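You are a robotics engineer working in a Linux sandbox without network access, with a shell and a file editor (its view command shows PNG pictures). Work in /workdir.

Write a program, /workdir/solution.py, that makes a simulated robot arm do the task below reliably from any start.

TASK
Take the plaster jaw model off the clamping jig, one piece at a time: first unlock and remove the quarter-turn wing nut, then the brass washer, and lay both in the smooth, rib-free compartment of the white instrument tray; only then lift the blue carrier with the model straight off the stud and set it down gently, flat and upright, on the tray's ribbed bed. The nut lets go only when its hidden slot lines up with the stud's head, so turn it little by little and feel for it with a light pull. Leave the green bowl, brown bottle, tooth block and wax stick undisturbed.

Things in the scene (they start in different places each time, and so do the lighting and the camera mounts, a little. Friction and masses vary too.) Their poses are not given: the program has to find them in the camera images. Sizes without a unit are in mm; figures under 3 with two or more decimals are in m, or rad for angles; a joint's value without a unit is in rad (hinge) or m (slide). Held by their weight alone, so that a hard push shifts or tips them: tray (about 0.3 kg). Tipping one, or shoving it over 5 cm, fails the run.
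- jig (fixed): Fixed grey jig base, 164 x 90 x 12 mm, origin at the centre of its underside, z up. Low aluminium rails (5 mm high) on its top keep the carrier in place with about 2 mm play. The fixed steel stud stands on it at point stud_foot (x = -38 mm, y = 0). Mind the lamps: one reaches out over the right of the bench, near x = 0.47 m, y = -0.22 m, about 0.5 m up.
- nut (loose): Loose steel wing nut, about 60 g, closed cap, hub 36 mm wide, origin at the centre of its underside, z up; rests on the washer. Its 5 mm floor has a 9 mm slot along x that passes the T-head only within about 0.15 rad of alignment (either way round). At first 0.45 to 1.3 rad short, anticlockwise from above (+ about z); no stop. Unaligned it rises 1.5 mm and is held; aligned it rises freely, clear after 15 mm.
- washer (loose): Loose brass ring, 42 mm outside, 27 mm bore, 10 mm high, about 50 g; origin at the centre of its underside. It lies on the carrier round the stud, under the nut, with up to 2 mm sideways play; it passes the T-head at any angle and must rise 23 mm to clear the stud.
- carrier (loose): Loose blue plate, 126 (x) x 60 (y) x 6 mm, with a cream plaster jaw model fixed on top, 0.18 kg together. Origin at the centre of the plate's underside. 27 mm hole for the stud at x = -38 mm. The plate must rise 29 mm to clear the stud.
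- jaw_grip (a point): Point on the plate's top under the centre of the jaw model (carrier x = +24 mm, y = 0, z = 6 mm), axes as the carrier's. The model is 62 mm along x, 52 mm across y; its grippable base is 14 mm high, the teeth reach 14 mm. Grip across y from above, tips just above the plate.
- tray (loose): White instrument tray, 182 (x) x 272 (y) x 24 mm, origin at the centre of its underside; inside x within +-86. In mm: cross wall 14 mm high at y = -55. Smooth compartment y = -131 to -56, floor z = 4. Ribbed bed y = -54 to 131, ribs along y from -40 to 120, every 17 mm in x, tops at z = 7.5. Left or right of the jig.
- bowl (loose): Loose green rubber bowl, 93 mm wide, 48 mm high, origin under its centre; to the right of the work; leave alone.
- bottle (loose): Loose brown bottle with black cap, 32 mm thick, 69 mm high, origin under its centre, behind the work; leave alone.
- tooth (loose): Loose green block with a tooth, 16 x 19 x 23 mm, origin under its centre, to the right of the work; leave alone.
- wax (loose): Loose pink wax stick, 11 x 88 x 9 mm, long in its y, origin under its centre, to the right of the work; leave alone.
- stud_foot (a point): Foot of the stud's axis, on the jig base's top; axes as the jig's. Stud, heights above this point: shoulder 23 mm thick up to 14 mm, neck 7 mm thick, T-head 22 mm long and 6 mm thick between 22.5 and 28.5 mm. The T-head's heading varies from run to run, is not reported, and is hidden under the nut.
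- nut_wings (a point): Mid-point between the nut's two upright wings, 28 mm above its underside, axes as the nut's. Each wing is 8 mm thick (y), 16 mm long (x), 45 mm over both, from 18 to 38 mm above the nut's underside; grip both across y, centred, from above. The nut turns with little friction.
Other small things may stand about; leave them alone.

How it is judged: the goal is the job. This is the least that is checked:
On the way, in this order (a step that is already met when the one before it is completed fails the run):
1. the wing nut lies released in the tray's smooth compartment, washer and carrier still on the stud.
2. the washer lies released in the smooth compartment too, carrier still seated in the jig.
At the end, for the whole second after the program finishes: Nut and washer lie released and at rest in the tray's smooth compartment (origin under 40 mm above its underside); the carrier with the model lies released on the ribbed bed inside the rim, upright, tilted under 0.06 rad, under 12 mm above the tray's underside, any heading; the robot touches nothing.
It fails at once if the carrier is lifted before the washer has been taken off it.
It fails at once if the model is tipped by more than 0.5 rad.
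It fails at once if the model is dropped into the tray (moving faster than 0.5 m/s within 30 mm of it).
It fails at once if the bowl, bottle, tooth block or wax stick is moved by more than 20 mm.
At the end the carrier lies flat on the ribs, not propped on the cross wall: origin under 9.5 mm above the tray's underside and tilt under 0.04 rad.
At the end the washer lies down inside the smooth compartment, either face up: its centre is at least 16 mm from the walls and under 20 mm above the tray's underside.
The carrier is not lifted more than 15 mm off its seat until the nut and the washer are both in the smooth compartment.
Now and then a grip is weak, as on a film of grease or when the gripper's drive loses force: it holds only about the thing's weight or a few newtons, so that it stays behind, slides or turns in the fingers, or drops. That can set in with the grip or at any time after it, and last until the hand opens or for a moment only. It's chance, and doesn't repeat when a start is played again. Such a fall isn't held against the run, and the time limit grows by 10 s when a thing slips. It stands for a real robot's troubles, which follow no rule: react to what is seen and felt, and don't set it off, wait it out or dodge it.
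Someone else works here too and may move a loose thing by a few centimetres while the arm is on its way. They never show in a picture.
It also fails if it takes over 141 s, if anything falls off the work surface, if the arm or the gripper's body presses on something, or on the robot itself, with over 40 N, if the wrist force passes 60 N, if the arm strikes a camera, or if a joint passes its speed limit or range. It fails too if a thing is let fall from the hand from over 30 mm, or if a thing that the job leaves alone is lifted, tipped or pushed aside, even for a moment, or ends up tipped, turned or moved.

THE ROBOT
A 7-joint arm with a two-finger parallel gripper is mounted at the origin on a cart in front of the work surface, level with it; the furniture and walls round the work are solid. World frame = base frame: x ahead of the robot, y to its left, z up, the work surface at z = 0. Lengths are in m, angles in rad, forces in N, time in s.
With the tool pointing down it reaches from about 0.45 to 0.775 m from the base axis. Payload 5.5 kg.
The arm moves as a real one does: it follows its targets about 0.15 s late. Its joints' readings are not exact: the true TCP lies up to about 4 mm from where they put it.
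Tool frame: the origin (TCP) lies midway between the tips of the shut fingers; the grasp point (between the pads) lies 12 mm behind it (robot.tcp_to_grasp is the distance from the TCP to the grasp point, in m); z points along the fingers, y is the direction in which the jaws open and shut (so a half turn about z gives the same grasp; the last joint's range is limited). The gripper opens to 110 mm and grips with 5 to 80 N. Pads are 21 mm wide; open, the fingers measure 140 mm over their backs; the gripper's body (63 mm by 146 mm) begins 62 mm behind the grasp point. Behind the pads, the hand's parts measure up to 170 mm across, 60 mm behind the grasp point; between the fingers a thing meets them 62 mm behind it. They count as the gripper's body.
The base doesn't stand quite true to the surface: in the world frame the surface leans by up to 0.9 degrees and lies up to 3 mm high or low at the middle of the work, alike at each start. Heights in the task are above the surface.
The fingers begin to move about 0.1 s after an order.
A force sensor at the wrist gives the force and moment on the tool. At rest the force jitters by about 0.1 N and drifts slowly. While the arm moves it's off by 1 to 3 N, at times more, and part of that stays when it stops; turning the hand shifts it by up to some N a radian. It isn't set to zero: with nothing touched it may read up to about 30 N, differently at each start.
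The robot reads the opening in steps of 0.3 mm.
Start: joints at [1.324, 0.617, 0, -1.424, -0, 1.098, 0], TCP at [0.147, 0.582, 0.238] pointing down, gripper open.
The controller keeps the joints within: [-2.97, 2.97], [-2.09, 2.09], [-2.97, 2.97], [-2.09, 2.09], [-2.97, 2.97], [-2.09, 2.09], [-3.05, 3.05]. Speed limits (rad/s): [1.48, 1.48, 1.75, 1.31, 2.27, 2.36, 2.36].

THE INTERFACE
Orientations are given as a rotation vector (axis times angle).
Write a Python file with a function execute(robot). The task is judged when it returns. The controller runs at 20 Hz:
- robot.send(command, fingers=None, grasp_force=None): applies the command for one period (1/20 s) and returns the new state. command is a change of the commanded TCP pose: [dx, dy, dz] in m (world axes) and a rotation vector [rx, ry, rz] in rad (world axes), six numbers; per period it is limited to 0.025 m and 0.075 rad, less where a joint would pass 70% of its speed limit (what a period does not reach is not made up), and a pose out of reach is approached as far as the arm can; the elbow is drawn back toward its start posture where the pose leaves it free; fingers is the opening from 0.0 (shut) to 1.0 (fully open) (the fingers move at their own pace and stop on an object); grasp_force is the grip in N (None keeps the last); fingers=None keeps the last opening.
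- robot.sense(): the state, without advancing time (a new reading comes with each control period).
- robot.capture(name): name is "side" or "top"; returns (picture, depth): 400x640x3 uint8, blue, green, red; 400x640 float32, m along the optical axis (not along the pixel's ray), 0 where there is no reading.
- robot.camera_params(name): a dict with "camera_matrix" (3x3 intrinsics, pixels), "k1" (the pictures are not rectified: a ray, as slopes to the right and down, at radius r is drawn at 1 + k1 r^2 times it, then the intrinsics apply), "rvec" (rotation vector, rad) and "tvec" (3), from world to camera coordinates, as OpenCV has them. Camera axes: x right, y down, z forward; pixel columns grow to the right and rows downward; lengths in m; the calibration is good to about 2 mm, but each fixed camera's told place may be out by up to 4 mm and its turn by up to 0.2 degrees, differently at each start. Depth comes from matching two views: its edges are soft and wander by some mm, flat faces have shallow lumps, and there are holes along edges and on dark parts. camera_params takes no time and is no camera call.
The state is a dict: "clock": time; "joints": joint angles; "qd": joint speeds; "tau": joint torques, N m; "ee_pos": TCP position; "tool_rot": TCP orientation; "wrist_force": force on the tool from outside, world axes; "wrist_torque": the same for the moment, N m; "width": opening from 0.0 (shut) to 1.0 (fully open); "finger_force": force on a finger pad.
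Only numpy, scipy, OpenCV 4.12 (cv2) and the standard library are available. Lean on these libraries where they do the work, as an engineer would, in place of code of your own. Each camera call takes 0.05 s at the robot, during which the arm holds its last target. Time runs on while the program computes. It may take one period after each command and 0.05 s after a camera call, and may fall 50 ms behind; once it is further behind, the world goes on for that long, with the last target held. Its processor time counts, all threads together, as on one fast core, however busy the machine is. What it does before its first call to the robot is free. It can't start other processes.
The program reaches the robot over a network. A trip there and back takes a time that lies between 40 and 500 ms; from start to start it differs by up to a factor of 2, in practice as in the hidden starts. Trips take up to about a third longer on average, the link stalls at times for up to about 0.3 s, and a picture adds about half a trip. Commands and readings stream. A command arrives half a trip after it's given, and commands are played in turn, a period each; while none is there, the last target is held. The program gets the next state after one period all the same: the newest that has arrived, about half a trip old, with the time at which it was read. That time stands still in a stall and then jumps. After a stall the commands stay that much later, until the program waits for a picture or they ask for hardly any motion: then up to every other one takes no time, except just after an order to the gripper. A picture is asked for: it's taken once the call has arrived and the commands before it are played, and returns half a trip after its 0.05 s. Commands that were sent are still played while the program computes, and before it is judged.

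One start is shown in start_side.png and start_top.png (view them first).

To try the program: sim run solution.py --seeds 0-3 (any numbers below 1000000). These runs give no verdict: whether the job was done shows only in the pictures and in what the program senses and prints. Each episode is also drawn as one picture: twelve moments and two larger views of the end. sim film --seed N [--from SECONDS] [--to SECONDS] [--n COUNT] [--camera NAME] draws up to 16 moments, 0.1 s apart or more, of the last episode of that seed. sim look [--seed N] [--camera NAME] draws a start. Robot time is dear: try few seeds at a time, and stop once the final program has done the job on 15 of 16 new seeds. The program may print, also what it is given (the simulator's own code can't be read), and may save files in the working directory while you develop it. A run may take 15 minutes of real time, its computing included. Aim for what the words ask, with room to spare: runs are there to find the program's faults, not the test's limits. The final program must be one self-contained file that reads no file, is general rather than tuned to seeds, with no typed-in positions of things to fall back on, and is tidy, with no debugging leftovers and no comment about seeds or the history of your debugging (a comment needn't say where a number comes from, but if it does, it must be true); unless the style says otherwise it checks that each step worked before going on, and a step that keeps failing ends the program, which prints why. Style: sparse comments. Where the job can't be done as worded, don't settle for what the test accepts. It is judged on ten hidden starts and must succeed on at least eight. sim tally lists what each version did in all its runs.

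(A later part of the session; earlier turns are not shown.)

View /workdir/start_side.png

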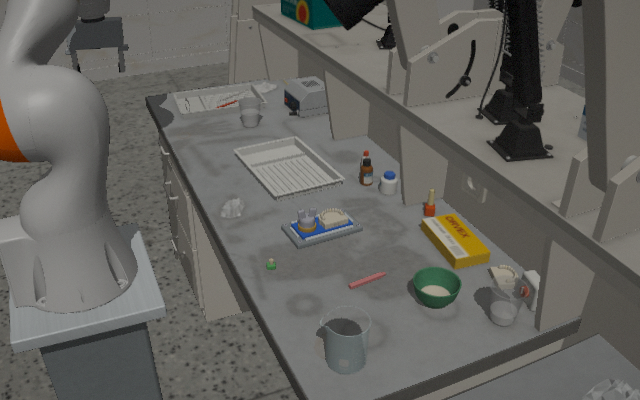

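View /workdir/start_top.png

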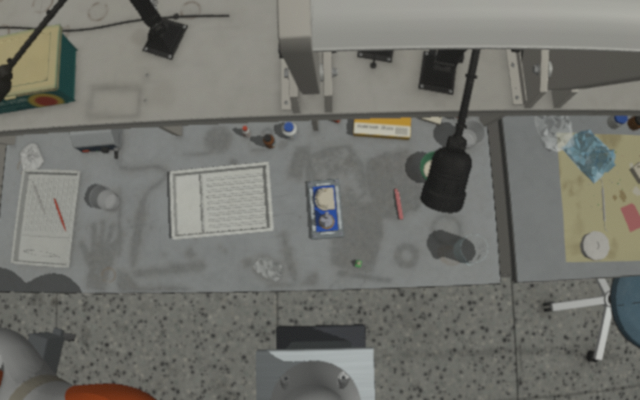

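```bash
cd /workdir; cat > exp_tail.py <<'E'

import pickle, time
def execute(robot):
    cams={n:Camera(robot.camera_params(n)) for n in('top','side')};V={}
    for n,c in cams.items():
        k=robot.capture(n);c.level(k[1]);V[n]=View(c,*k)
    ca=find_carrier(V['top'],.018);H=np.arange(32)*np.pi/32
    th=H[sum(wing_misfit(v,ca,H) for v in V.values()).argmin()]
    stud=place(ca,STUD);z0=np.mean([c.plane@np.r_[stud,1] for c in cams.values()])
    print(ca,th,z0)
    s=robot.send(np.zeros(6));L=[]
    S=dict(p=s['ee_pos'].copy(),y=1.324+np.pi,s=s,tag='')
    def step(p,y,**k):
        S['s']=robot.send(np.r_[p-S['p'],0,0,y-S['y']],**k);S['p']=np.array(p);S['y']=y
        L.append((S['tag'],S['p'],y,S['s']))
    def move(p,y,T):
        p0,y0=S['p'],S['y']
        for u in np.arange(1,int(T*20)+1)/int(T*20):
            u=u*u*(3-2*u);step(p0+u*(np.array(p)-p0),y0+u*(y-y0))
    def wait(T,**k):
        for _ in range(int(T*20)):step(S['p'],S['y'],**k)
    def F():return np.mean([l[3]['wrist_force'] for l in L[-4:]],0)
    th=nearest(th,np.pi-.5)
    S['tag']='go';wait(.05,fingers=0,grasp_force=5);move([.47,.35,.2],4.,1.8);move(np.r_[stud,z0+.082],th+np.pi/2,2);wait(1)
    S['tag']='touch';f0=F()
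    while S['s']['wrist_force'][2]-f0[2]<4 and S['p'][2]>z0+.05:step(S['p']-[0,0,.0002],S['y'])
    wait(1);zt=S['s']['ee_pos'][2];print('touch',zt-z0)
    S['tag']='up';move(np.r_[stud,zt+.006],S['y'],.4);wait(1.5,fingers=.65)
    move(np.r_[stud,zt-.014],S['y'],.7);wait(.8)
    S['tag']='pinchx';wait(2,fingers=0,grasp_force=5);wait(1,grasp_force=15)
    S['tag']='open';wait(1,fingers=.65);move(S['p'],th,1.5);wait(.8)
    S['tag']='pinchy';f0=F();wait(2.5,fingers=0,grasp_force=5);wait(1,grasp_force=20)
    S['tag']='null'
    for i in range(50):
        f=S['s']['wrist_force']-f0;step(S['p']+np.clip(np.r_[f[:2],0]*1e-5,-1e-4,1e-4),S['y'])
    wait(1,grasp_force=40)
    S['tag']='pull';f1=F();z=S['p'][2]
    while f1[2]-S['s']['wrist_force'][2]<6 and S['p'][2]<z+.006:step(S['p']+[0,0,.0001],S['y'])
    wait(1)
    S['tag']='turn'
    for i in range(160):
        f=S['s']['wrist_force']-f0;f[2]+=6;step(S['p']+np.clip(f*1e-5,-1e-4,1e-4),S['y']+.01)
        if S['p'][2]>z+.005:break
    wait(1)
    pickle.dump(L,open('data/e_%d.pkl'%(ca[1]*1000),'wb'))
E
cat vis.py exp_tail.py > exp.py; sim run exp.py --seeds 0-1; cat > dump.py <<'E'
import pickle,sys,numpy as np
np.set_printoptions(precision=2,suppress=True,linewidth=200,sign=' ',floatmode='fixed')
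L=pickle.load(open(sys.argv[1],'rb'));f0=None
for i,(t,p,y,s) in enumerate(L):
    if t=='touch' and f0 is None:f0=s['wrist_force'];t0=s['wrist_torque'];p0=p
    if f0 is not None and i%int(sys.argv[2])==0:print(t,'%.2f %.2f'%(i*.05,s['clock']),(p-p0)*1e3,(s['ee_pos']-p0)*1e3,'%.2f %.2f'%(y,s['joints'][6]),s['wrist_force']-f0,s['wrist_torque']-t0,'%.1f %.1f'%(s['width']*110,s['finger_force']))
E
ls data pics; python3 dump.py $(ls data/e_*|head -1) 3
```

```text
seed 0: stopped at 11.12 s: the force at the wrist passed 60 N (11.12 s, 1.74 s of it while the program computed)
  peaks (forces smoothed over 0.04 s; joint_speed as a share of its limit): {'wrist_N': 60.15, 'joint_speed': 0.4}
  printed:
    [ 0.55926445 -0.04691552 -0.29706783] 2.650718801466388 -0.0008784665890248967
seed 1: ran (42.31 s, 1.85 s of it while the program computed)
  peaks (forces smoothed over 0.04 s; joint_speed as a share of its limit): {'wrist_N': 43.56, 'joint_speed': 0.53}
  printed:
    [0.53939498 0.25619845 0.26827312] 2.650718801466388 -0.0016459486865416334
    touch 0.06845792592404235
seed 0 drawn, picture: /workdir/pics/film_10_0.png
seed 1 drawn, picture: /workdir/pics/film_10_1.png
2 run
data:
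e_256.pkl
g_1799213651100.pkl
g_1799213651440.pkl
g_1799213651508.pkl
g_1799213652651.pkl
g_1799213662095.pkl
g_1799213662449.pkl
g_1799213662678.pkl
g_1799213664053.pkl

pics:
film_10_0.png
film_10_1.png
touch 4.95 7.75 [ 0.00  0.00 -0.40] [ 0.00 -0.00  0.21] 4.22 -0.64 [ 0.16 -0.13  0.06] [-0.00  0.00  0.01] 0.6 0.0
touch 5.10 7.90 [ 0.00  0.00 -1.00] [-0.00 -0.00  0.22] 4.22 -0.64 [ 0.16  0.00  0.02] [ 0.00  0.01  0.01] 0.6 0.0
touch 5.25 8.06 [ 0.00  0.00 -1.60] [-0.01  0.01  0.03] 4.22 -0.64 [-0.00  0.22  0.16] [ 0.00  0.00  0.01] 0.6 0.0
touch 5.40 8.19 [ 0.00  0.00 -2.20] [ 0.01  0.01 -0.37] 4.22 -0.64 [ 0.19  0.24  0.04] [ 0.00  0.00  0.01] 0.6 0.0
touch 5.55 8.37 [ 0.00  0.00 -2.80] [ 0.00  0.00 -0.95] 4.22 -0.64 [ 0.03 -0.01  0.28] [ 0.00  0.00  0.01] 0.6 0.0
touch 5.70 8.50 [ 0.00  0.00 -3.40] [-0.01  0.00 -1.48] 4.22 -0.64 [ 0.31  0.08  0.06] [-0.00  0.00  0.01] 0.6 0.0
touch 5.85 8.64 [ 0.00  0.00 -4.00] [-0.01  0.01 -2.04] 4.22 -0.63 [ 0.03  0.11  0.12] [-0.00  0.00  0.00] 0.6 0.0
touch 6.00 8.80 [ 0.00  0.00 -4.60] [-0.01  0.01 -2.67] 4.22 -0.63 [ 0.13  0.12 -0.01] [ 0.01  0.00  0.01] 0.6 0.0
touch 6.15 8.96 [ 0.00  0.00 -5.20] [-0.01  0.02 -3.31] 4.22 -0.63 [-0.02  0.15 -0.02] [ 0.00  0.00  0.01] 0.6 0.0
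touch 6.30 9.10 [ 0.00  0.00 -5.80] [ 0.00 -0.00 -3.87] 4.22 -0.63 [ 0.17 -0.01 -0.08] [ 0.00  0.00  0.01] 0.6 0.0
touch 6.45 9.26 [ 0.00  0.00 -6.40] [-0.01  0.01 -4.51] 4.22 -0.63 [ 0.25  0.12  0.21] [-0.00  0.00  0.01] 0.6 0.0
touch 6.60 9.38 [ 0.00  0.00 -7.00] [-0.01  0.01 -5.00] 4.22 -0.63 [-0.01  0.06  0.01] [ 0.00  0.00  0.00] 0.6 0.0
touch 6.75 9.54 [ 0.00  0.00 -7.60] [-0.01  0.01 -5.64] 4.22 -0.63 [ 0.31  0.21 -0.04] [ 0.00  0.00  0.01] 0.6 0.0
touch 6.90 9.71 [ 0.00  0.00 -8.20] [ 0.00  0.01 -6.30] 4.22 -0.63 [ 0.36  0.24  0.21] [-0.00  0.00  0.01] 0.6 0.0
touch 7.05 9.86 [ 0.00  0.00 -8.80] [-0.02 -0.00 -6.92] 4.22 -0.63 [ 0.20  0.08  0.07] [ 0.00 -0.00  0.01] 0.6 0.0
touch 7.20 10.00 [ 0.00  0.00 -9.40] [-0.01  0.01 -7.47] 4.22 -0.63 [ 0.20  0.12 -0.07] [ 0.00  0.00 -0.00] 0.6 0.0
touch 7.35 10.14 [  0.00   0.00 -10.00] [-0.02  0.00 -8.05] 4.22 -0.63 [ 0.36 -0.10  0.08] [-0.00  0.01  0.01] 0.6 0.0
touch 7.50 10.32 [  0.00   0.00 -10.60] [-0.00  0.00 -8.74] 4.22 -0.63 [ 0.45 -0.11  0.09] [ 0.01 -0.01  0.01] 0.6 0.0
touch 7.65 10.46 [  0.00   0.00 -11.20] [-0.01  0.00 -9.31] 4.22 -0.63 [ 0.36  0.10  0.15] [ 0.01  0.00  0.01] 0.6 0.0
touch 7.80 10.54 [  0.00   0.00 -11.80] [-0.01  0.01 -9.65] 4.22 -0.63 [ 0.29  0.06 -0.06] [ 0.00  0.00  0.01] 0.6 0.0
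touch 7.95 10.75 [  0.00   0.00 -12.40] [ -0.01   0.00 -10.48] 4.22 -0.63 [ 0.45  0.13 -0.05] [ 0.00 -0.00  0.01] 0.6 0.0
touch 8.10 10.92 [  0.00   0.00 -13.00] [ -0.01  -0.00 -11.15] 4.22 -0.63 [ 0.51  0.15  0.11] [ 0.00  0.00  0.01] 0.6 0.0
touch 8.25 11.05 [  0.00   0.00 -13.60] [ -0.00   0.00 -11.67] 4.22 -0.63 [ 0.34  0.20  0.09] [ 0.00 -0.00  0.00] 0.6 0.0
touch 8.40 11.20 [  0.00   0.00 -14.20] [  0.02   0.02 -12.24] 4.22 -0.63 [ 0.21 -0.04  2.61] [-0.04  0.02  0.01] 0.6 1.3
touch 8.55 11.33 [  0.00   0.00 -14.40] [  0.12   0.04 -12.61] 4.22 -0.63 [-1.00 -0.86 10.59] [-0.23  0.22 -0.00] 0.6 5.6
touch 8.70 11.47 [  0.00   0.00 -14.40] [  0.22   0.09 -12.91] 4.22 -0.63 [-3.41 -2.19 22.53] [-0.46  0.70 -0.00] 0.6 11.2
touch 8.85 11.62 [  0.00   0.00 -14.40] [  0.36   0.12 -13.20] 4.22 -0.63 [-5.65 -3.63 35.29] [-0.78  1.12 -0.00] 0.6 19.3
touch 9.00 11.77 [  0.00   0.00 -14.40] [  0.43   0.17 -13.32] 4.22 -0.63 [-7.18 -4.32 41.75] [-0.93  1.44 -0.00] 0.6 22.3
touch 9.15 11.96 [  0.00   0.00 -14.40] [  0.44   0.16 -13.35] 4.22 -0.63 [-7.40 -4.63 42.49] [-0.99  1.48 -0.00] 0.6 22.7
touch 9.30 12.11 [  0.00   0.00 -14.40] [  0.44   0.17 -13.35] 4.22 -0.63 [-7.45 -4.77 42.49] [-0.99  1.49 -0.00] 0.6 22.8
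touch 9.45 12.24 [  0.00   0.00 -14.40] [  0.44   0.16 -13.34] 4.22 -0.63 [-7.38 -4.71 42.59] [-0.99  1.48  0.00] 0.6 22.8
up 9.60 12.40 [  0.00   0.00 -12.17] [  0.45   0.16 -13.34] 4.22 -0.63 [-7.39 -4.74 42.53] [-1.00  1.48  0.01] 0.6 22.8
up 9.75 12.55 [ 0.00  0.00 -8.44] [  0.44   0.16 -13.35] 4.22 -0.63 [-7.41 -4.66 42.51] [-0.99  1.48 -0.00] 0.6 22.8
up 9.90 12.71 [ 0.00  0.00 -7.34] [  0.39   0.14 -13.17] 4.22 -0.63 [-5.56 -4.20 32.15] [-0.87  1.11 -0.00] 0.6 18.2
up 10.05 12.86 [ 0.00  0.00 -7.34] [  0.06   0.01 -11.63] 4.22 -0.63 [ 0.15  0.04 -0.52] [-0.00  0.01  0.01] 0.6 0.0
up 10.20 13.01 [ 0.00  0.00 -7.34] [ 0.01  0.02 -8.62] 4.22 -0.63 [ 0.27 -0.40  0.53] [-0.00 -0.00  0.01] 0.6 0.0
up 10.35 13.16 [ 0.00  0.00 -7.34] [ 0.02  0.01 -7.49] 4.22 -0.63 [ 0.14 -0.00  0.06] [ 0.01 -0.00  0.01] 23.4 0.0
up 10.50 13.31 [ 0.00  0.00 -7.34] [-0.01  0.01 -7.35] 4.22 -0.63 [ 0.31  0.03  0.04] [ 0.00  0.00  0.01] 67.6 0.0
up 10.65 13.46 [ 0.00  0.00 -7.34] [-0.02  0.01 -7.34] 4.22 -0.63 [ 0.35  0.08 -0.02] [-0.00  0.00  0.01] 71.4 0.0
up 10.80 13.61 [ 0.00  0.00 -7.34] [-0.01  0.01 -7.33] 4.22 -0.63 [ 0.36  0.03 -0.07] [ 0.00  0.01  0.00] 71.4 0.0
up 10.95 13.73 [ 0.00  0.00 -7.34] [-0.02  0.01 -7.34] 4.22 -0.63 [ 0.25  0.03  0.03] [ 0.01  0.00  0.01] 71.4 0.0
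up 11.10 13.84 [ 0.00  0.00 -7.34] [-0.01 -0.00 -7.34] 4.22 -0.63 [ 0.25  0.00 -0.18] [ 0.00 -0.00  0.00] 71.4 0.0
up 11.25 13.99 [ 0.00  0.00 -7.34] [-0.02 -0.00 -7.34] 4.22 -0.63 [ 0.39  0.02 -0.06] [ 0.00  0.00  0.01] 71.4 0.0
up 11.40 14.20 [ 0.00  0.00 -7.63] [-0.01  0.01 -7.33] 4.22 -0.63 [ 0.30  0.09 -0.10] [ 0.01  0.00  0.01] 71.4 0.0
up 11.55 14.36 [  0.00   0.00 -11.31] [-0.01  0.00 -7.33] 4.22 -0.63 [ 0.19  0.04  0.01] [ 0.00  0.00  0.00] 71.4 0.0
up 11.70 14.51 [  0.00   0.00 -17.34] [-0.01  0.01 -7.33] 4.22 -0.63 [ 0.30  0.14 -0.11] [ 0.01  0.01  0.00] 71.4 0.0
up 11.85 14.67 [  0.00   0.00 -23.38] [ 0.03  0.03 -8.24] 4.22 -0.63 [ 0.39  0.07  0.40] [ 0.00 -0.00  0.01] 71.4 0.0
up 12.00 14.78 [  0.00   0.00 -27.05] [  0.03   0.03 -10.76] 4.22 -0.63 [ 0.60  0.05  0.03] [-0.00  0.00  0.01] 71.4 0.0
up 12.15 14.94 [  0.00   0.00 -27.34] [  0.01   0.01 -16.92] 4.22 -0.63 [-0.06 -0.19 -0.14] [ 0.00  0.01  0.00] 71.4 0.0
up 12.30 15.06 [  0.00   0.00 -27.34] [ -0.01   0.01 -21.54] 4.22 -0.63 [ 0.39  0.32 -0.06] [ 0.01 -0.00  0.01] 71.4 0.0
up 12.45 15.26 [  0.00   0.00 -27.34] [ -0.05  -0.01 -26.56] 4.22 -0.63 [ 0.35  0.24 -0.67] [ 0.01 -0.01  0.01] 71.4 0.0
up 12.60 15.40 [  0.00   0.00 -27.34] [ -0.03  -0.00 -27.23] 4.22 -0.63 [ 0.46  0.10 -0.16] [ 0.01 -0.01  0.01] 71.4 0.0
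up 12.75 15.53 [  0.00   0.00 -27.34] [ -0.01   0.01 -27.31] 4.22 -0.63 [ 0.35  0.06 -0.15] [ 0.01 -0.00  0.01] 71.4 0.0
pinchx 12.90 15.68 [  0.00   0.00 -27.34] [ -0.01   0.02 -27.33] 4.22 -0.63 [ 0.34  0.08 -0.19] [ 0.00 -0.00  0.00] 71.4 0.0
pinchx 13.05 15.85 [  0.00   0.00 -27.34] [ -0.00   0.00 -27.33] 4.22 -0.63 [ 0.38  0.07 -0.06] [ 0.01  0.00  0.01] 71.4 0.0
pinchx 13.20 16.00 [  0.00   0.00 -27.34] [ -0.02   0.00 -27.34] 4.22 -0.63 [ 0.30 -0.04 -0.18] [ 0.01 -0.00  0.01] 71.4 0.0
pinchx 13.35 16.17 [  0.00   0.00 -27.34] [  0.52  -0.12 -27.13] 4.22 -0.63 [ 9.03 -5.74  9.56] [-1.31 -1.77 -0.04] 45.8 5.0
pinchx 13.50 16.29 [  0.00   0.00 -27.34] [  1.00  -0.29 -26.89] 4.22 -0.63 [ 8.32 -6.03  9.84] [-1.28 -1.72 -0.03] 44.2 5.0
pinchx 13.65 16.47 [  0.00   0.00 -27.34] [  1.02  -0.29 -26.87] 4.22 -0.63 [ 8.29 -6.09  9.80] [-1.28 -1.71 -0.03] 44.2 5.0
pinchx 13.80 16.54 [  0.00   0.00 -27.34] [  1.02  -0.30 -26.88] 4.22 -0.63 [ 8.19 -6.16  9.86] [-1.28 -1.71 -0.03] 44.2 5.0
pinchx 13.95 16.74 [  0.00   0.00 -27.34] [  1.02  -0.30 -26.88] 4.22 -0.63 [ 8.32 -6.07  9.85] [-1.28 -1.72 -0.03] 44.2 5.0
pinchx 14.10 16.88 [  0.00   0.00 -27.34] [  1.01  -0.29 -26.88] 4.22 -0.63 [ 8.27 -6.21  9.70] [-1.28 -1.71 -0.04] 44.2 5.0
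pinchx 14.25 17.05 [  0.00   0.00 -27.34] [  1.02  -0.29 -26.87] 4.22 -0.63 [ 8.24 -6.15  9.84] [-1.28 -1.72 -0.04] 44.2 5.0
pinchx 14.40 17.18 [  0.00   0.00 -27.34] [  1.02  -0.29 -26.87] 4.22 -0.63 [ 8.23 -6.11  9.69] [-1.28 -1.71 -0.04] 44.2 5.0
pinchx 14.55 17.36 [  0.00   0.00 -27.34] [  1.02  -0.29 -26.88] 4.22 -0.63 [ 8.29 -6.15  9.84] [-1.28 -1.71 -0.03] 44.2 5.0
pinchx 14.70 17.47 [  0.00   0.00 -27.34] [  1.01  -0.29 -26.88] 4.22 -0.63 [ 8.21 -6.13  9.73] [-1.28 -1.71 -0.03] 44.2 5.0
pinchx 14.85 17.67 [  0.00   0.00 -27.34] [  1.02  -0.28 -26.87] 4.22 -0.63 [ 8.19 -6.08  9.76] [-1.28 -1.71 -0.03] 44.2 5.0
pinchx 15.00 17.81 [  0.00   0.00 -27.34] [  1.02  -0.30 -26.88] 4.22 -0.63 [ 8.25 -6.12  9.81] [-1.28 -1.72 -0.04] 44.2 5.0
pinchx 15.15 17.93 [  0.00   0.00 -27.34] [  1.02  -0.29 -26.88] 4.22 -0.63 [ 8.21 -6.00  9.74] [-1.29 -1.71 -0.04] 44.2 5.0
pinchx 15.30 18.08 [  0.00   0.00 -27.34] [  1.35  -0.35 -26.76] 4.22 -0.63 [11.42 -7.29 10.95] [-1.51 -2.34 -0.01] 42.7 15.0
pinchx 15.45 18.26 [  0.00   0.00 -27.34] [  1.35  -0.34 -26.77] 4.22 -0.63 [11.49 -7.17 10.86] [-1.49 -2.36 -0.01] 42.7 15.0
pinchx 15.60 18.41 [  0.00   0.00 -27.34] [  1.34  -0.34 -26.77] 4.22 -0.63 [11.41 -7.24 10.91] [-1.50 -2.36 -0.01] 42.7 15.0
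pinchx 15.75 18.52 [  0.00   0.00 -27.34] [  1.35  -0.33 -26.76] 4.22 -0.63 [11.40 -7.12 10.96] [-1.50 -2.35 -0.01] 42.7 15.0
open 15.90 18.71 [  0.00   0.00 -27.34] [  1.35  -0.32 -26.76] 4.22 -0.63 [11.36 -7.24 10.89] [-1.50 -2.35 -0.01] 42.7 15.0
open 16.05 18.82 [  0.00   0.00 -27.34] [  1.35  -0.34 -26.77] 4.22 -0.63 [11.44 -7.21 10.92] [-1.50 -2.36 -0.01] 42.7 15.0
open 16.20 19.01 [  0.00   0.00 -27.34] [  1.35  -0.33 -26.76] 4.22 -0.63 [11.37 -7.22 10.94] [-1.50 -2.35 -0.02] 42.7 15.0
open 16.35 19.16 [  0.00   0.00 -27.34] [  0.01  -0.00 -27.31] 4.22 -0.63 [ 0.10 -0.06 -0.03] [-0.00  0.01  0.01] 67.9 0.0
open 16.50 19.27 [  0.00   0.00 -27.34] [ -0.02  -0.00 -27.34] 4.22 -0.63 [ 0.21 -0.11  0.02] [-0.00 -0.00  0.01] 71.0 0.0
open 16.65 19.47 [  0.00   0.00 -27.34] [ -0.01   0.01 -27.33] 4.22 -0.63 [ 0.26 -0.07  0.01] [ 0.00 -0.00  0.01] 71.4 0.0
open 16.80 19.56 [  0.00   0.00 -27.34] [ -0.02   0.02 -27.34] 4.22 -0.63 [ 0.26 -0.05 -0.00] [ 0.01  0.00  0.01] 71.4 0.0
open 16.95 19.75 [  0.00   0.00 -27.34] [ -0.02   0.01 -27.34] 4.20 -0.63 [ 0.24 -0.04  0.04] [ 0.00  0.00  0.00] 71.4 0.0
open 17.10 19.92 [  0.00   0.00 -27.34] [ -0.02   0.01 -27.33] 4.11 -0.63 [ 0.23 -0.04  0.09] [ 0.00  0.00  0.01] 71.4 0.0
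open 17.25 20.06 [  0.00   0.00 -27.34] [ -0.03   0.04 -27.34] 3.95 -0.62 [-0.13  0.04  0.07] [ 0.00  0.00  0.01] 71.4 0.0
open 17.40 20.20 [  0.00   0.00 -27.34] [ -0.00  -0.02 -27.34] 3.74 -0.59 [ 0.15  0.59  0.36] [-0.01 -0.00  0.02] 71.4 0.0
open 17.55 20.33 [  0.00   0.00 -27.34] [ -0.03  -0.03 -27.36] 3.51 -0.52 [ 0.21 -0.18 -0.19] [-0.01 -0.01  0.03] 71.4 0.0
open 17.70 20.51 [  0.00   0.00 -27.34] [ -0.07  -0.03 -27.39] 3.28 -0.37 [ 0.53  0.33  0.16] [-0.02 -0.01  0.03] 71.4 0.0
open 17.85 20.65 [  0.00   0.00 -27.34] [ -0.08  -0.04 -27.40] 3.06 -0.24 [-0.23 -0.03 -0.33] [-0.04 -0.02  0.05] 71.4 0.0
open 18.00 20.81 [  0.00   0.00 -27.34] [ -0.10  -0.05 -27.42] 2.87 -0.05 [-0.75 -0.29 -0.18] [-0.06 -0.02  0.05] 71.4 0.0
open 18.15 20.93 [  0.00   0.00 -27.34] [ -0.10  -0.05 -27.42] 2.73 0.11 [-0.22 -0.57 -0.21] [-0.07 -0.02  0.04] 71.4 0.0
open 18.30 21.11 [  0.00   0.00 -27.34] [ -0.08  -0.04 -27.40] 2.66 0.30 [-0.38  0.63  0.09] [-0.10 -0.01  0.02] 71.4 0.0
open 18.45 21.26 [  0.00   0.00 -27.34] [ -0.06  -0.02 -27.38] 2.65 0.46 [-0.87  0.77 -0.42] [-0.10 -0.01 -0.00] 71.4 0.0
open 18.60 21.36 [  0.00   0.00 -27.34] [ -0.03  -0.00 -27.36] 2.65 0.55 [-0.65  0.17 -0.23] [-0.11  0.00 -0.01] 71.4 0.0
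open 18.75 21.57 [  0.00   0.00 -27.34] [ -0.02   0.04 -27.36] 2.65 0.66 [-0.77  0.25  0.07] [-0.11  0.02 -0.04] 71.4 0.0
open 18.90 21.69 [  0.00   0.00 -27.34] [ -0.02   0.02 -27.34] 2.65 0.69 [-0.70  0.55  0.20] [-0.12  0.01 -0.03] 71.4 0.0
open 19.05 21.86 [  0.00   0.00 -27.34] [ -0.02   0.00 -27.34] 2.65 0.70 [-0.70  0.60  0.19] [-0.11  0.00 -0.03] 71.4 0.0
pinchy 19.20 22.01 [  0.00   0.00 -27.34] [ -0.02   0.01 -27.33] 2.65 0.71 [-0.58  0.49 -0.05] [-0.12  0.00 -0.03] 71.4 0.0
pinchy 19.35 22.17 [  0.00   0.00 -27.34] [ -0.01   0.00 -27.34] 2.65 0.73 [-0.59  0.49 -0.01] [-0.12  0.00 -0.03] 71.4 0.0
pinchy 19.50 22.28 [  0.00   0.00 -27.34] [ -0.02   0.01 -27.34] 2.65 0.73 [-0.66  0.45  0.02] [-0.12  0.01 -0.03] 71.4 0.0
pinchy 19.65 22.44 [  0.00   0.00 -27.34] [ -0.03   0.00 -27.34] 2.65 0.74 [-0.57  0.46  0.03] [-0.12  0.01 -0.03] 60.1 0.0
pinchy 19.80 22.59 [  0.00   0.00 -27.34] [ -0.01  -0.00 -27.33] 2.65 0.75 [-0.50  1.15  0.54] [ 0.04 -0.03 -0.04] 8.1 0.4
pinchy 19.95 22.75 [  0.00   0.00 -27.34] [ -0.00  -0.01 -27.31] 2.65 0.76 [-0.76  0.29  0.78] [-0.18  0.03 -0.03] 7.8 5.0
pinchy 20.10 22.91 [  0.00   0.00 -27.34] [ -0.01  -0.02 -27.33] 2.65 0.77 [-0.70  0.27  0.62] [-0.19  0.03 -0.03] 7.8 5.0
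pinchy 20.25 23.04 [  0.00   0.00 -27.34] [ -0.01  -0.01 -27.33] 2.65 0.78 [-0.70  0.25  0.32] [-0.18  0.01 -0.03] 7.8 5.0
pinchy 20.40 23.19 [  0.00   0.00 -27.34] [  0.01  -0.02 -27.33] 2.65 0.79 [-0.65  0.28  0.30] [-0.18  0.00 -0.03] 7.8 5.0
pinchy 20.55 23.34 [  0.00   0.00 -27.34] [ -0.01  -0.02 -27.34] 2.65 0.79 [-0.73  0.23  0.16] [-0.18 -0.00 -0.03] 7.8 5.0
pinchy 20.70 23.52 [  0.00   0.00 -27.34] [ -0.00  -0.01 -27.33] 2.65 0.80 [-0.48  0.26 -0.01] [-0.17 -0.01 -0.03] 7.8 5.0
pinchy 20.85 23.62 [  0.00   0.00 -27.34] [ -0.01  -0.02 -27.34] 2.65 0.81 [-0.55  0.29  0.02] [-0.17 -0.01 -0.03] 7.8 5.0
pinchy 21.00 23.79 [  0.00   0.00 -27.34] [ -0.00  -0.02 -27.34] 2.65 0.81 [-0.56  0.35 -0.12] [-0.17 -0.02 -0.03] 7.8 5.0
pinchy 21.15 23.89 [  0.00   0.00 -27.34] [ -0.01  -0.02 -27.34] 2.65 0.82 [-0.47  0.31 -0.15] [-0.16 -0.02 -0.03] 7.8 5.0
pinchy 21.30 24.10 [  0.00   0.00 -27.34] [ -0.01  -0.01 -27.35] 2.65 0.83 [-0.55  0.26 -0.29] [-0.15 -0.03 -0.03] 7.8 5.0
pinchy 21.45 24.25 [  0.00   0.00 -27.34] [ -0.01  -0.01 -27.34] 2.65 0.83 [-0.44  0.39 -0.41] [-0.15 -0.03 -0.03] 7.8 5.0
pinchy 21.60 24.40 [  0.00   0.00 -27.34] [ -0.01   0.00 -27.35] 2.65 0.84 [-0.35  0.35 -0.57] [-0.15 -0.03 -0.03] 7.8 5.0
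pinchy 21.75 24.55 [  0.00   0.00 -27.34] [ -0.01  -0.01 -27.35] 2.65 0.84 [-0.35  0.41 -0.63] [-0.15 -0.04 -0.03] 7.8 5.0
pinchy 21.90 24.69 [  0.00   0.00 -27.34] [ -0.01  -0.02 -27.35] 2.65 0.85 [-0.42  0.36 -0.56] [-0.15 -0.04 -0.03] 7.8 5.0
pinchy 22.05 24.82 [  0.00   0.00 -27.34] [ -0.00  -0.02 -27.34] 2.65 0.85 [-0.38  0.37 -0.57] [-0.16 -0.04 -0.03] 7.8 20.0
pinchy 22.20 25.00 [  0.00   0.00 -27.34] [ -0.01  -0.02 -27.35] 2.65 0.86 [-0.38  0.25 -0.48] [-0.15 -0.04 -0.03] 7.8 20.0
pinchy 22.35 25.14 [  0.00   0.00 -27.34] [ -0.00  -0.03 -27.35] 2.65 0.86 [-0.36  0.30 -0.46] [-0.15 -0.05 -0.03] 7.8 20.0
pinchy 22.50 25.31 [  0.00   0.00 -27.34] [ -0.02  -0.01 -27.35] 2.65 0.86 [-0.28  0.25 -0.50] [-0.15 -0.05 -0.03] 7.8 20.0
pinchy 22.65 25.42 [  0.00   0.00 -27.34] [ -0.01  -0.01 -27.35] 2.65 0.87 [-0.49  0.36 -0.64] [-0.15 -0.04 -0.03] 7.8 20.0
null 22.80 25.59 [  0.01  -0.00 -27.34] [ -0.00  -0.01 -27.35] 2.65 0.87 [-0.41  0.37 -0.54] [-0.16 -0.05 -0.04] 7.8 20.0
null 22.95 25.77 [  0.02  -0.01 -27.34] [ -0.01  -0.01 -27.35] 2.65 0.87 [-0.34  0.39 -0.46] [-0.16 -0.05 -0.03] 7.8 20.0
null 23.10 25.90 [  0.03  -0.01 -27.34] [  0.00  -0.01 -27.34] 2.65 0.88 [-0.35  0.37 -0.47] [-0.16 -0.05 -0.03] 7.8 20.0
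null 23.25 26.05 [  0.03  -0.02 -27.34] [ -0.00  -0.02 -27.35] 2.65 0.88 [-0.26  0.36 -0.54] [-0.16 -0.05 -0.03] 7.8 20.0
null 23.40 26.17 [  0.04  -0.02 -27.34] [  0.02  -0.02 -27.34] 2.65 0.88 [-0.40  0.39 -0.53] [-0.15 -0.05 -0.03] 7.8 20.0
null 23.55 26.34 [  0.05  -0.03 -27.34] [  0.01  -0.03 -27.35] 2.65 0.88 [-0.35  0.42 -0.48] [-0.15 -0.04 -0.04] 7.8 20.0
null 23.70 26.50 [  0.06  -0.03 -27.34] [  0.02  -0.04 -27.35] 2.65 0.89 [-0.44  0.41 -0.63] [-0.15 -0.03 -0.04] 7.8 20.0
null 23.85 26.65 [  0.07  -0.03 -27.34] [  0.03  -0.03 -27.35] 2.65 0.89 [-0.46  0.36 -0.43] [-0.14 -0.03 -0.03] 7.8 20.0
null 24.00 26.80 [  0.07  -0.04 -27.34] [  0.04  -0.04 -27.35] 2.65 0.89 [-0.55  0.33 -0.47] [-0.14 -0.02 -0.03] 7.8 20.0
null 24.15 26.93 [  0.07  -0.04 -27.34] [  0.04  -0.05 -27.35] 2.65 0.89 [-0.51  0.39 -0.32] [-0.13 -0.02 -0.03] 7.8 20.0
null 24.30 27.12 [  0.08  -0.04 -27.34] [  0.06  -0.04 -27.35] 2.65 0.90 [-0.43  0.46 -0.49] [-0.14 -0.02 -0.02] 7.8 20.0
null 24.45 27.27 [  0.08  -0.05 -27.34] [  0.05  -0.04 -27.35] 2.65 0.90 [-0.53  0.40 -0.58] [-0.14 -0.02 -0.03] 7.8 20.0
null 24.60 27.41 [  0.09  -0.05 -27.34] [  0.06  -0.05 -27.35] 2.65 0.90 [-0.56  0.45 -0.54] [-0.13 -0.01 -0.03] 7.8 20.0
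null 24.75 27.52 [  0.09  -0.05 -27.34] [  0.06  -0.05 -27.34] 2.65 0.90 [-0.64  0.41 -0.53] [-0.13 -0.01 -0.03] 7.8 20.0
null 24.90 27.70 [  0.09  -0.05 -27.34] [  0.07  -0.05 -27.34] 2.65 0.90 [-0.53  0.39 -0.57] [-0.13 -0.01 -0.03] 7.8 20.0
null 25.05 27.85 [  0.10  -0.06 -27.34] [  0.06  -0.05 -27.35] 2.65 0.90 [-0.60  0.50 -0.52] [-0.13 -0.01 -0.03] 7.8 20.0
null 25.20 27.98 [  0.10  -0.06 -27.34] [  0.07  -0.06 -27.35] 2.65 0.90 [-0.58  0.45 -0.51] [-0.12 -0.01 -0.03] 7.8 20.0
null 25.35 28.10 [  0.10  -0.06 -27.34] [  0.07  -0.06 -27.35] 2.65 0.91 [-0.50  0.44 -0.44] [-0.13 -0.01 -0.03] 7.8 20.0
null 25.50 28.30 [  0.10  -0.06 -27.34] [  0.06  -0.07 -27.36] 2.65 0.91 [-0.51  0.47 -0.54] [-0.13 -0.01 -0.03] 7.8 20.0
null 25.65 28.45 [  0.10  -0.06 -27.34] [  0.08  -0.05 -27.35] 2.65 0.91 [-0.57  0.48 -0.40] [-0.13 -0.01 -0.03] 7.5 40.0
null 25.80 28.61 [  0.10  -0.06 -27.34] [  0.07  -0.06 -27.36] 2.65 0.91 [-0.52  0.34 -0.42] [-0.13 -0.00 -0.03] 7.5 40.0
null 25.95 28.75 [  0.10  -0.06 -27.34] [  0.08  -0.06 -27.35] 2.65 0.91 [-0.47  0.39 -0.49] [-0.13 -0.01 -0.03] 7.5 40.0
null 26.10 28.91 [  0.10  -0.06 -27.34] [  0.08  -0.06 -27.35] 2.65 0.91 [-0.58  0.35 -0.41] [-0.13  0.00 -0.03] 7.5 40.0
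pull 26.25 29.06 [  0.10  -0.06 -27.14] [  0.07  -0.07 -27.35] 2.65 0.91 [-0.61  0.40 -0.50] [-0.12 -0.00 -0.03] 7.5 40.0
pull 26.40 29.16 [  0.10  -0.06 -26.84] [  0.08  -0.06 -27.34] 2.65 0.91 [-0.46  0.47 -0.64] [-0.13 -0.01 -0.04] 7.5 40.0
pull 26.55 29.33 [  0.10  -0.06 -26.54] [  0.08  -0.07 -27.35] 2.65 0.92 [-0.49  0.34 -0.51] [-0.12 -0.01 -0.03] 7.5 40.0
pull 26.70 29.48 [  0.10  -0.06 -26.24] [  0.05  -0.07 -27.27] 2.65 0.92 [-0.58  0.46 -0.54] [-0.13 -0.00 -0.03] 7.5 40.0
pull 26.85 29.65 [  0.10  -0.06 -25.94] [  0.07  -0.06 -26.97] 2.65 0.92 [-0.54  0.43 -0.53] [-0.13  0.00 -0.03] 7.5 40.0
pull 27.00 29.79 [  0.10  -0.06 -25.64] [  0.09  -0.06 -26.68] 2.65 0.92 [-0.63  0.45 -0.55] [-0.12  0.01 -0.03] 7.5 40.0
pull 27.15 29.93 [  0.10  -0.06 -25.34] [  0.07  -0.06 -26.41] 2.65 0.92 [-0.59  0.34 -0.62] [-0.12  0.01 -0.03] 7.5 40.0
pull 27.30 30.08 [  0.10  -0.06 -25.04] [  0.07  -0.07 -26.10] 2.65 0.92 [-0.70  0.39 -0.51] [-0.12  0.01 -0.02] 7.5 40.0
pull 27.45 30.25 [  0.10  -0.06 -24.74] [  0.06  -0.07 -25.72] 2.65 0.92 [-0.54  0.49 -1.96] [-0.13 -0.04 -0.03] 7.5 40.0
pull 27.60 30.41 [  0.10  -0.06 -24.44] [ -0.00  -0.13 -25.40] 2.65 0.92 [-0.10  0.11 -5.46] [-0.22 -0.11 -0.03] 7.5 40.0
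pull 27.75 30.55 [  0.10  -0.06 -24.24] [ -0.06  -0.21 -25.21] 2.65 0.92 [ 0.06 -0.36 -7.63] [-0.32 -0.15 -0.02] 7.5 40.0
pull 27.90 30.70 [  0.10  -0.06 -24.24] [ -0.13  -0.29 -24.99] 2.65 0.92 [  0.25  -0.81 -10.45] [-0.42 -0.19 -0.01] 7.5 40.0
pull 28.05 30.83 [  0.10  -0.06 -24.24] [ -0.16  -0.34 -24.80] 2.65 0.92 [  0.53  -1.32 -12.37] [-0.48 -0.22 -0.01] 7.5 40.0
pull 28.20 31.00 [  0.10  -0.06 -24.24] [ -0.20  -0.39 -24.65] 2.65 0.92 [  0.51  -1.62 -13.14] [-0.55 -0.21  0.00] 7.5 40.0
pull 28.35 31.13 [  0.10  -0.06 -24.24] [ -0.21  -0.41 -24.64] 2.65 0.92 [  0.44  -1.61 -13.17] [-0.57 -0.20  0.01] 7.5 40.0
pull 28.50 31.31 [  0.10  -0.06 -24.24] [ -0.21  -0.41 -24.64] 2.65 0.92 [  0.37  -1.76 -13.22] [-0.56 -0.20  0.02] 7.5 40.0
pull 28.65 31.45 [  0.10  -0.06 -24.24] [ -0.21  -0.41 -24.64] 2.65 0.92 [  0.30  -1.71 -13.16] [-0.56 -0.19  0.01] 7.5 40.0
turn 28.80 31.59 [  0.12  -0.10 -24.39] [ -0.23  -0.41 -24.64] 2.67 0.92 [  0.38  -1.60 -13.21] [-0.57 -0.20  0.01] 7.5 40.0
turn 28.95 31.76 [  0.15  -0.16 -24.61] [ -0.21  -0.40 -24.64] 2.70 0.93 [  0.47  -1.59 -13.20] [-0.57 -0.20  0.01] 7.5 40.0
turn 29.10 31.90 [  0.18  -0.23 -24.83] [ -0.21  -0.41 -24.66] 2.73 0.92 [  0.11  -1.85 -12.65] [-0.58 -0.14 -0.01] 7.5 40.0
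turn 29.25 32.05 [  0.20  -0.29 -25.00] [ -0.20  -0.44 -24.74] 2.76 0.91 [-1.31 -2.38 -7.44] [-0.70  0.15 -0.03] 7.5 40.0
turn 29.40 32.18 [  0.17  -0.39 -25.02] [ -0.14  -0.49 -24.84] 2.79 0.89 [-1.65 -2.71 -5.27] [-0.78  0.19 -0.02] 7.5 40.0
turn 29.55 32.34 [  0.14  -0.49 -24.99] [ -0.07  -0.53 -24.98] 2.82 0.87 [-1.53 -2.52 -3.94] [-0.76  0.16 -0.02] 7.5 40.0
turn 29.70 32.49 [  0.12  -0.57 -24.93] [ -0.01  -0.55 -25.12] 2.85 0.84 [-1.39 -1.89 -3.67] [-0.64  0.10 -0.02] 7.5 40.0
turn 29.85 32.64 [  0.11  -0.64 -24.87] [  0.01  -0.59 -25.15] 2.88 0.82 [-0.62 -1.87 -3.87] [-0.56  0.02 -0.02] 7.5 40.0
turn 30.00 32.79 [  0.10  -0.71 -24.80] [  0.01  -0.68 -25.13] 2.91 0.79 [-0.78 -1.75 -3.28] [-0.60 -0.01 -0.01] 7.5 40.0
turn 30.15 32.92 [  0.11  -0.79 -24.71] [ -0.00  -0.80 -25.07] 2.94 0.77 [-0.47 -2.45 -2.61] [-0.70  0.01 -0.01] 7.5 40.0
turn 30.30 33.11 [  0.10  -0.88 -24.60] [ -0.03  -0.96 -25.00] 2.97 0.74 [-1.22 -3.43 -2.37] [-0.90  0.07 -0.02] 7.5 40.0
turn 30.45 33.23 [  0.09  -1.00 -24.49] [ -0.06  -1.05 -24.95] 3.00 0.72 [-1.11 -4.06 -1.54] [-1.01  0.10 -0.02] 7.5 40.0
turn 30.60 33.42 [  0.07  -1.14 -24.36] [ -0.06  -1.22 -24.85] 3.03 0.69 [-1.36 -4.58 -1.98] [-1.18  0.13 -0.02] 7.5 40.0
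turn 30.75 33.56 [  0.06  -1.30 -24.23] [ -0.09  -1.35 -24.77] 3.06 0.66 [-1.57 -4.72 -1.89] [-1.29  0.13 -0.02] 7.5 40.0
turn 30.90 33.71 [  0.03  -1.47 -24.11] [ -0.11  -1.50 -24.65] 3.09 0.64 [-0.93 -4.97 -1.70] [-1.38  0.15 -0.02] 7.5 40.0
turn 31.05 33.85 [  0.02  -1.64 -23.98] [ -0.12  -1.66 -24.53] 3.12 0.61 [-0.97 -5.69 -1.46] [-1.43  0.15 -0.02] 7.5 40.0
turn 31.20 33.98 [  0.00  -1.84 -23.85] [ -0.14  -1.81 -24.43] 3.15 0.59 [-1.08 -6.32 -1.71] [-1.48  0.15 -0.01] 7.5 40.0
turn 31.35 34.16 [ -0.01  -2.04 -23.72] [ -0.16  -2.03 -24.28] 3.18 0.55 [-1.37 -6.26 -1.71] [-1.52  0.16 -0.01] 7.5 40.0
turn 31.50 34.28 [ -0.03  -2.25 -23.59] [ -0.17  -2.18 -24.18] 3.21 0.53 [-1.47 -6.55 -1.45] [-1.54  0.15 -0.01] 7.5 40.0
turn 31.65 34.44 [ -0.06  -2.46 -23.46] [ -0.20  -2.38 -24.04] 3.24 0.50 [-1.12 -6.40 -1.45] [-1.54  0.14 -0.00] 7.5 40.0
turn 31.80 34.61 [ -0.07  -2.66 -23.33] [ -0.21  -2.61 -23.90] 3.27 0.47 [-1.14 -6.41 -1.42] [-1.54  0.13 -0.01] 7.5 40.0
turn 31.95 34.75 [ -0.09  -2.87 -23.19] [ -0.22  -2.79 -23.77] 3.30 0.45 [-1.00 -6.83 -1.83] [-1.55  0.08 -0.00] 7.5 40.0
turn 32.10 34.89 [ -0.09  -3.09 -23.07] [ -0.23  -3.02 -23.66] 3.33 0.42 [-0.47 -7.08 -2.48] [-1.58  0.05 -0.02] 7.5 40.0
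turn 32.25 35.06 [ -0.09  -3.32 -22.97] [ -0.25  -3.29 -23.53] 3.36 0.39 [-0.22 -7.13 -3.20] [-1.67  0.01 -0.04] 7.5 40.0
turn 32.40 35.18 [ -0.08  -3.56 -22.89] [ -0.28  -3.50 -23.44] 3.39 0.36 [-0.34 -7.71 -3.70] [-1.73 -0.03 -0.05] 7.5 40.0
turn 32.55 35.33 [ -0.06  -3.81 -22.83] [ -0.29  -3.78 -23.34] 3.42 0.34 [ 0.20 -8.40 -4.31] [-1.91 -0.08 -0.06] 7.5 40.0
turn 32.70 35.51 [ -0.03  -4.08 -22.78] [ -0.27  -4.16 -23.23] 3.45 0.30 [ 0.69 -9.81 -3.84] [-2.18 -0.16 -0.07] 7.5 40.0
turn 32.85 35.66 [  0.01  -4.38 -22.73] [ -0.27  -4.46 -23.17] 3.48 0.27 [  0.73 -10.33  -4.14] [-2.35 -0.21 -0.08] 7.5 40.0
turn 33.00 35.82 [  0.05  -4.68 -22.68] [ -0.22  -4.77 -23.11] 3.51 0.24 [  0.98 -10.59  -4.90] [-2.41 -0.24 -0.13] 7.5 40.0
turn 33.15 35.89 [  0.10  -4.98 -22.66] [ -0.22  -4.91 -23.09] 3.54 0.23 [  0.62 -10.36  -5.56] [-2.36 -0.23 -0.14] 7.5 40.0
turn 33.30 36.11 [  0.14  -5.28 -22.67] [ -0.24  -5.28 -23.09] 3.57 0.19 [ 0.62 -9.49 -8.76] [-2.11 -0.21 -0.25] 7.5 40.0
turn 33.45 36.22 [  0.18  -5.56 -22.77] [ -0.26  -5.47 -23.09] 3.60 0.17 [  0.58  -8.35 -10.54] [-1.96 -0.18 -0.30] 7.5 40.0
turn 33.60 36.38 [  0.23  -5.82 -22.95] [ -0.21  -5.72 -23.11] 3.63 0.14 [  1.78  -7.43 -13.35] [-1.66 -0.35 -0.38] 7.5 40.0
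turn 33.75 36.56 [  0.31  -6.04 -23.21] [ -0.14  -5.98 -23.18] 3.66 0.10 [  2.68  -5.46 -17.70] [-1.34 -0.58 -0.42] 7.5 40.0
turn 33.90 36.70 [  0.41  -6.22 -23.51] [ -0.15  -6.28 -23.36] 3.69 0.07 [  3.45  -5.86 -21.03] [-1.34 -0.77 -0.28] 7.5 40.0
turn 34.05 36.85 [  0.52  -6.40 -23.81] [ -0.21  -6.52 -23.56] 3.72 0.04 [  2.54  -5.29 -21.97] [-1.36 -0.48 -0.19] 7.5 40.0
turn 34.20 37.00 [  0.57  -6.61 -24.11] [ -0.41  -6.95 -23.90] 3.75 0.01 [ -0.17  -7.80 -20.81] [-1.80  0.14 -0.12] 7.5 40.0
turn 34.35 37.11 [  0.60  -6.83 -24.41] [ -0.41  -7.07 -24.22] 3.78 -0.01 [  0.95  -5.77 -27.27] [-1.46 -0.05 -0.15] 7.5 40.0
turn 34.50 37.31 [  0.65  -7.01 -24.71] [ -0.31  -7.29 -24.69] 3.81 -0.05 [  1.19  -5.46 -27.26] [-1.40 -0.06 -0.12] 7.5 40.0
turn 34.65 37.46 [  0.71  -7.19 -25.01] [ -0.15  -7.45 -24.92] 3.84 -0.07 [  1.90  -5.35 -25.44] [-1.33 -0.20 -0.09] 7.5 40.0
turn 34.80 37.61 [  0.78  -7.36 -25.31] [ -0.01  -7.59 -25.13] 3.87 -0.10 [  2.13  -4.67 -23.25] [-1.22 -0.29 -0.07] 7.5 40.0
turn 34.95 37.75 [  0.87  -7.52 -25.61] [  0.13  -7.69 -25.32] 3.90 -0.13 [  2.25  -4.44 -20.86] [-1.10 -0.32 -0.05] 7.5 40.0
turn 35.10 37.91 [  0.95  -7.65 -25.91] [  0.29  -7.75 -25.52] 3.93 -0.16 [  2.04  -3.28 -16.78] [-0.88 -0.30 -0.03] 7.5 40.0
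turn 35.25 38.07 [  1.02  -7.76 -26.18] [  0.47  -7.82 -25.71] 3.96 -0.19 [  1.16  -2.81 -12.73] [-0.75 -0.23 -0.01] 7.5 40.0
turn 35.40 38.20 [  1.08  -7.86 -26.34] [  0.63  -7.89 -25.86] 3.99 -0.22 [ 1.52 -2.74 -9.00] [-0.70 -0.18  0.00] 7.5 40.0
turn 35.55 38.36 [  1.14  -7.96 -26.39] [  0.81  -7.94 -26.05] 4.02 -0.25 [ 1.36 -2.90 -4.21] [-0.62 -0.17  0.01] 7.5 40.0
turn 35.70 38.51 [  1.19  -8.05 -26.31] [  1.01  -7.97 -26.21] 4.05 -0.28 [ 1.52 -2.25 -1.85] [-0.53 -0.28  0.01] 7.5 40.0
turn 35.85 38.66 [  1.26  -8.13 -26.18] [  1.15  -8.04 -26.32] 4.08 -0.31 [ 1.75 -2.00 -0.45] [-0.51 -0.37  0.02] 7.5 40.0
turn 36.00 38.76 [  1.34  -8.21 -26.01] [  1.22  -8.10 -26.36] 4.11 -0.33 [ 2.02 -2.41  0.10] [-0.54 -0.41  0.01] 7.5 40.0
turn 36.15 38.92 [  1.42  -8.30 -25.84] [  1.29  -8.22 -26.34] 4.14 -0.36 [ 2.18 -2.63 -1.18] [-0.61 -0.49  0.00] 7.5 40.0
turn 36.30 38.92 [  1.51  -8.39 -25.70] [  1.29  -8.22 -26.34] 4.17 -0.36 [ 2.18 -2.63 -1.18] [-0.61 -0.49  0.00] 7.5 40.0
turn 36.45 39.24 [  1.61  -8.49 -25.59] [  1.47  -8.49 -26.14] 4.20 -0.42 [ 3.63 -3.01 -5.32] [-0.77 -0.79 -0.01] 7.5 40.0
turn 36.60 39.38 [  1.74  -8.60 -25.59] [  1.49  -8.55 -26.12] 4.23 -0.43 [ 4.09 -3.16 -6.12] [-0.80 -0.84 -0.02] 7.5 40.0
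turn 36.75 39.53 [  1.84  -8.67 -25.60] [  1.54  -8.64 -26.05] 4.25 -0.45 [ 4.73 -3.53 -8.27] [-0.85 -0.96 -0.03] 7.5 40.0
turn 36.90 39.68 [  1.84  -8.67 -25.60] [  1.61  -8.77 -25.97] 4.25 -0.48 [  5.51  -3.69 -11.12] [-0.92 -1.10 -0.04] 7.5 40.0
turn 37.05 39.85 [  1.84  -8.67 -25.60] [  1.70  -8.95 -25.91] 4.25 -0.51 [  5.75  -4.12 -13.73] [-1.00 -1.23 -0.06] 7.5 40.0
turn 37.20 40.01 [  1.84  -8.67 -25.60] [  1.81  -9.11 -25.90] 4.25 -0.55 [  5.89  -4.79 -13.95] [-1.12 -1.22 -0.06] 7.5 40.0
turn 37.35 40.16 [  1.84  -8.67 -25.60] [  1.91  -9.20 -25.91] 4.25 -0.57 [  5.96  -4.45 -13.12] [-1.15 -1.19 -0.06] 7.5 40.0
turn 37.50 40.31 [  1.84  -8.67 -25.60] [  1.95  -9.23 -25.91] 4.25 -0.58 [  6.06  -4.58 -13.11] [-1.14 -1.22 -0.06] 7.5 40.0
turn 37.65 40.44 [  1.84  -8.67 -25.60] [  1.94  -9.23 -25.90] 4.25 -0.58 [  5.85  -4.61 -13.06] [-1.15 -1.21 -0.07] 7.5 40.0
```

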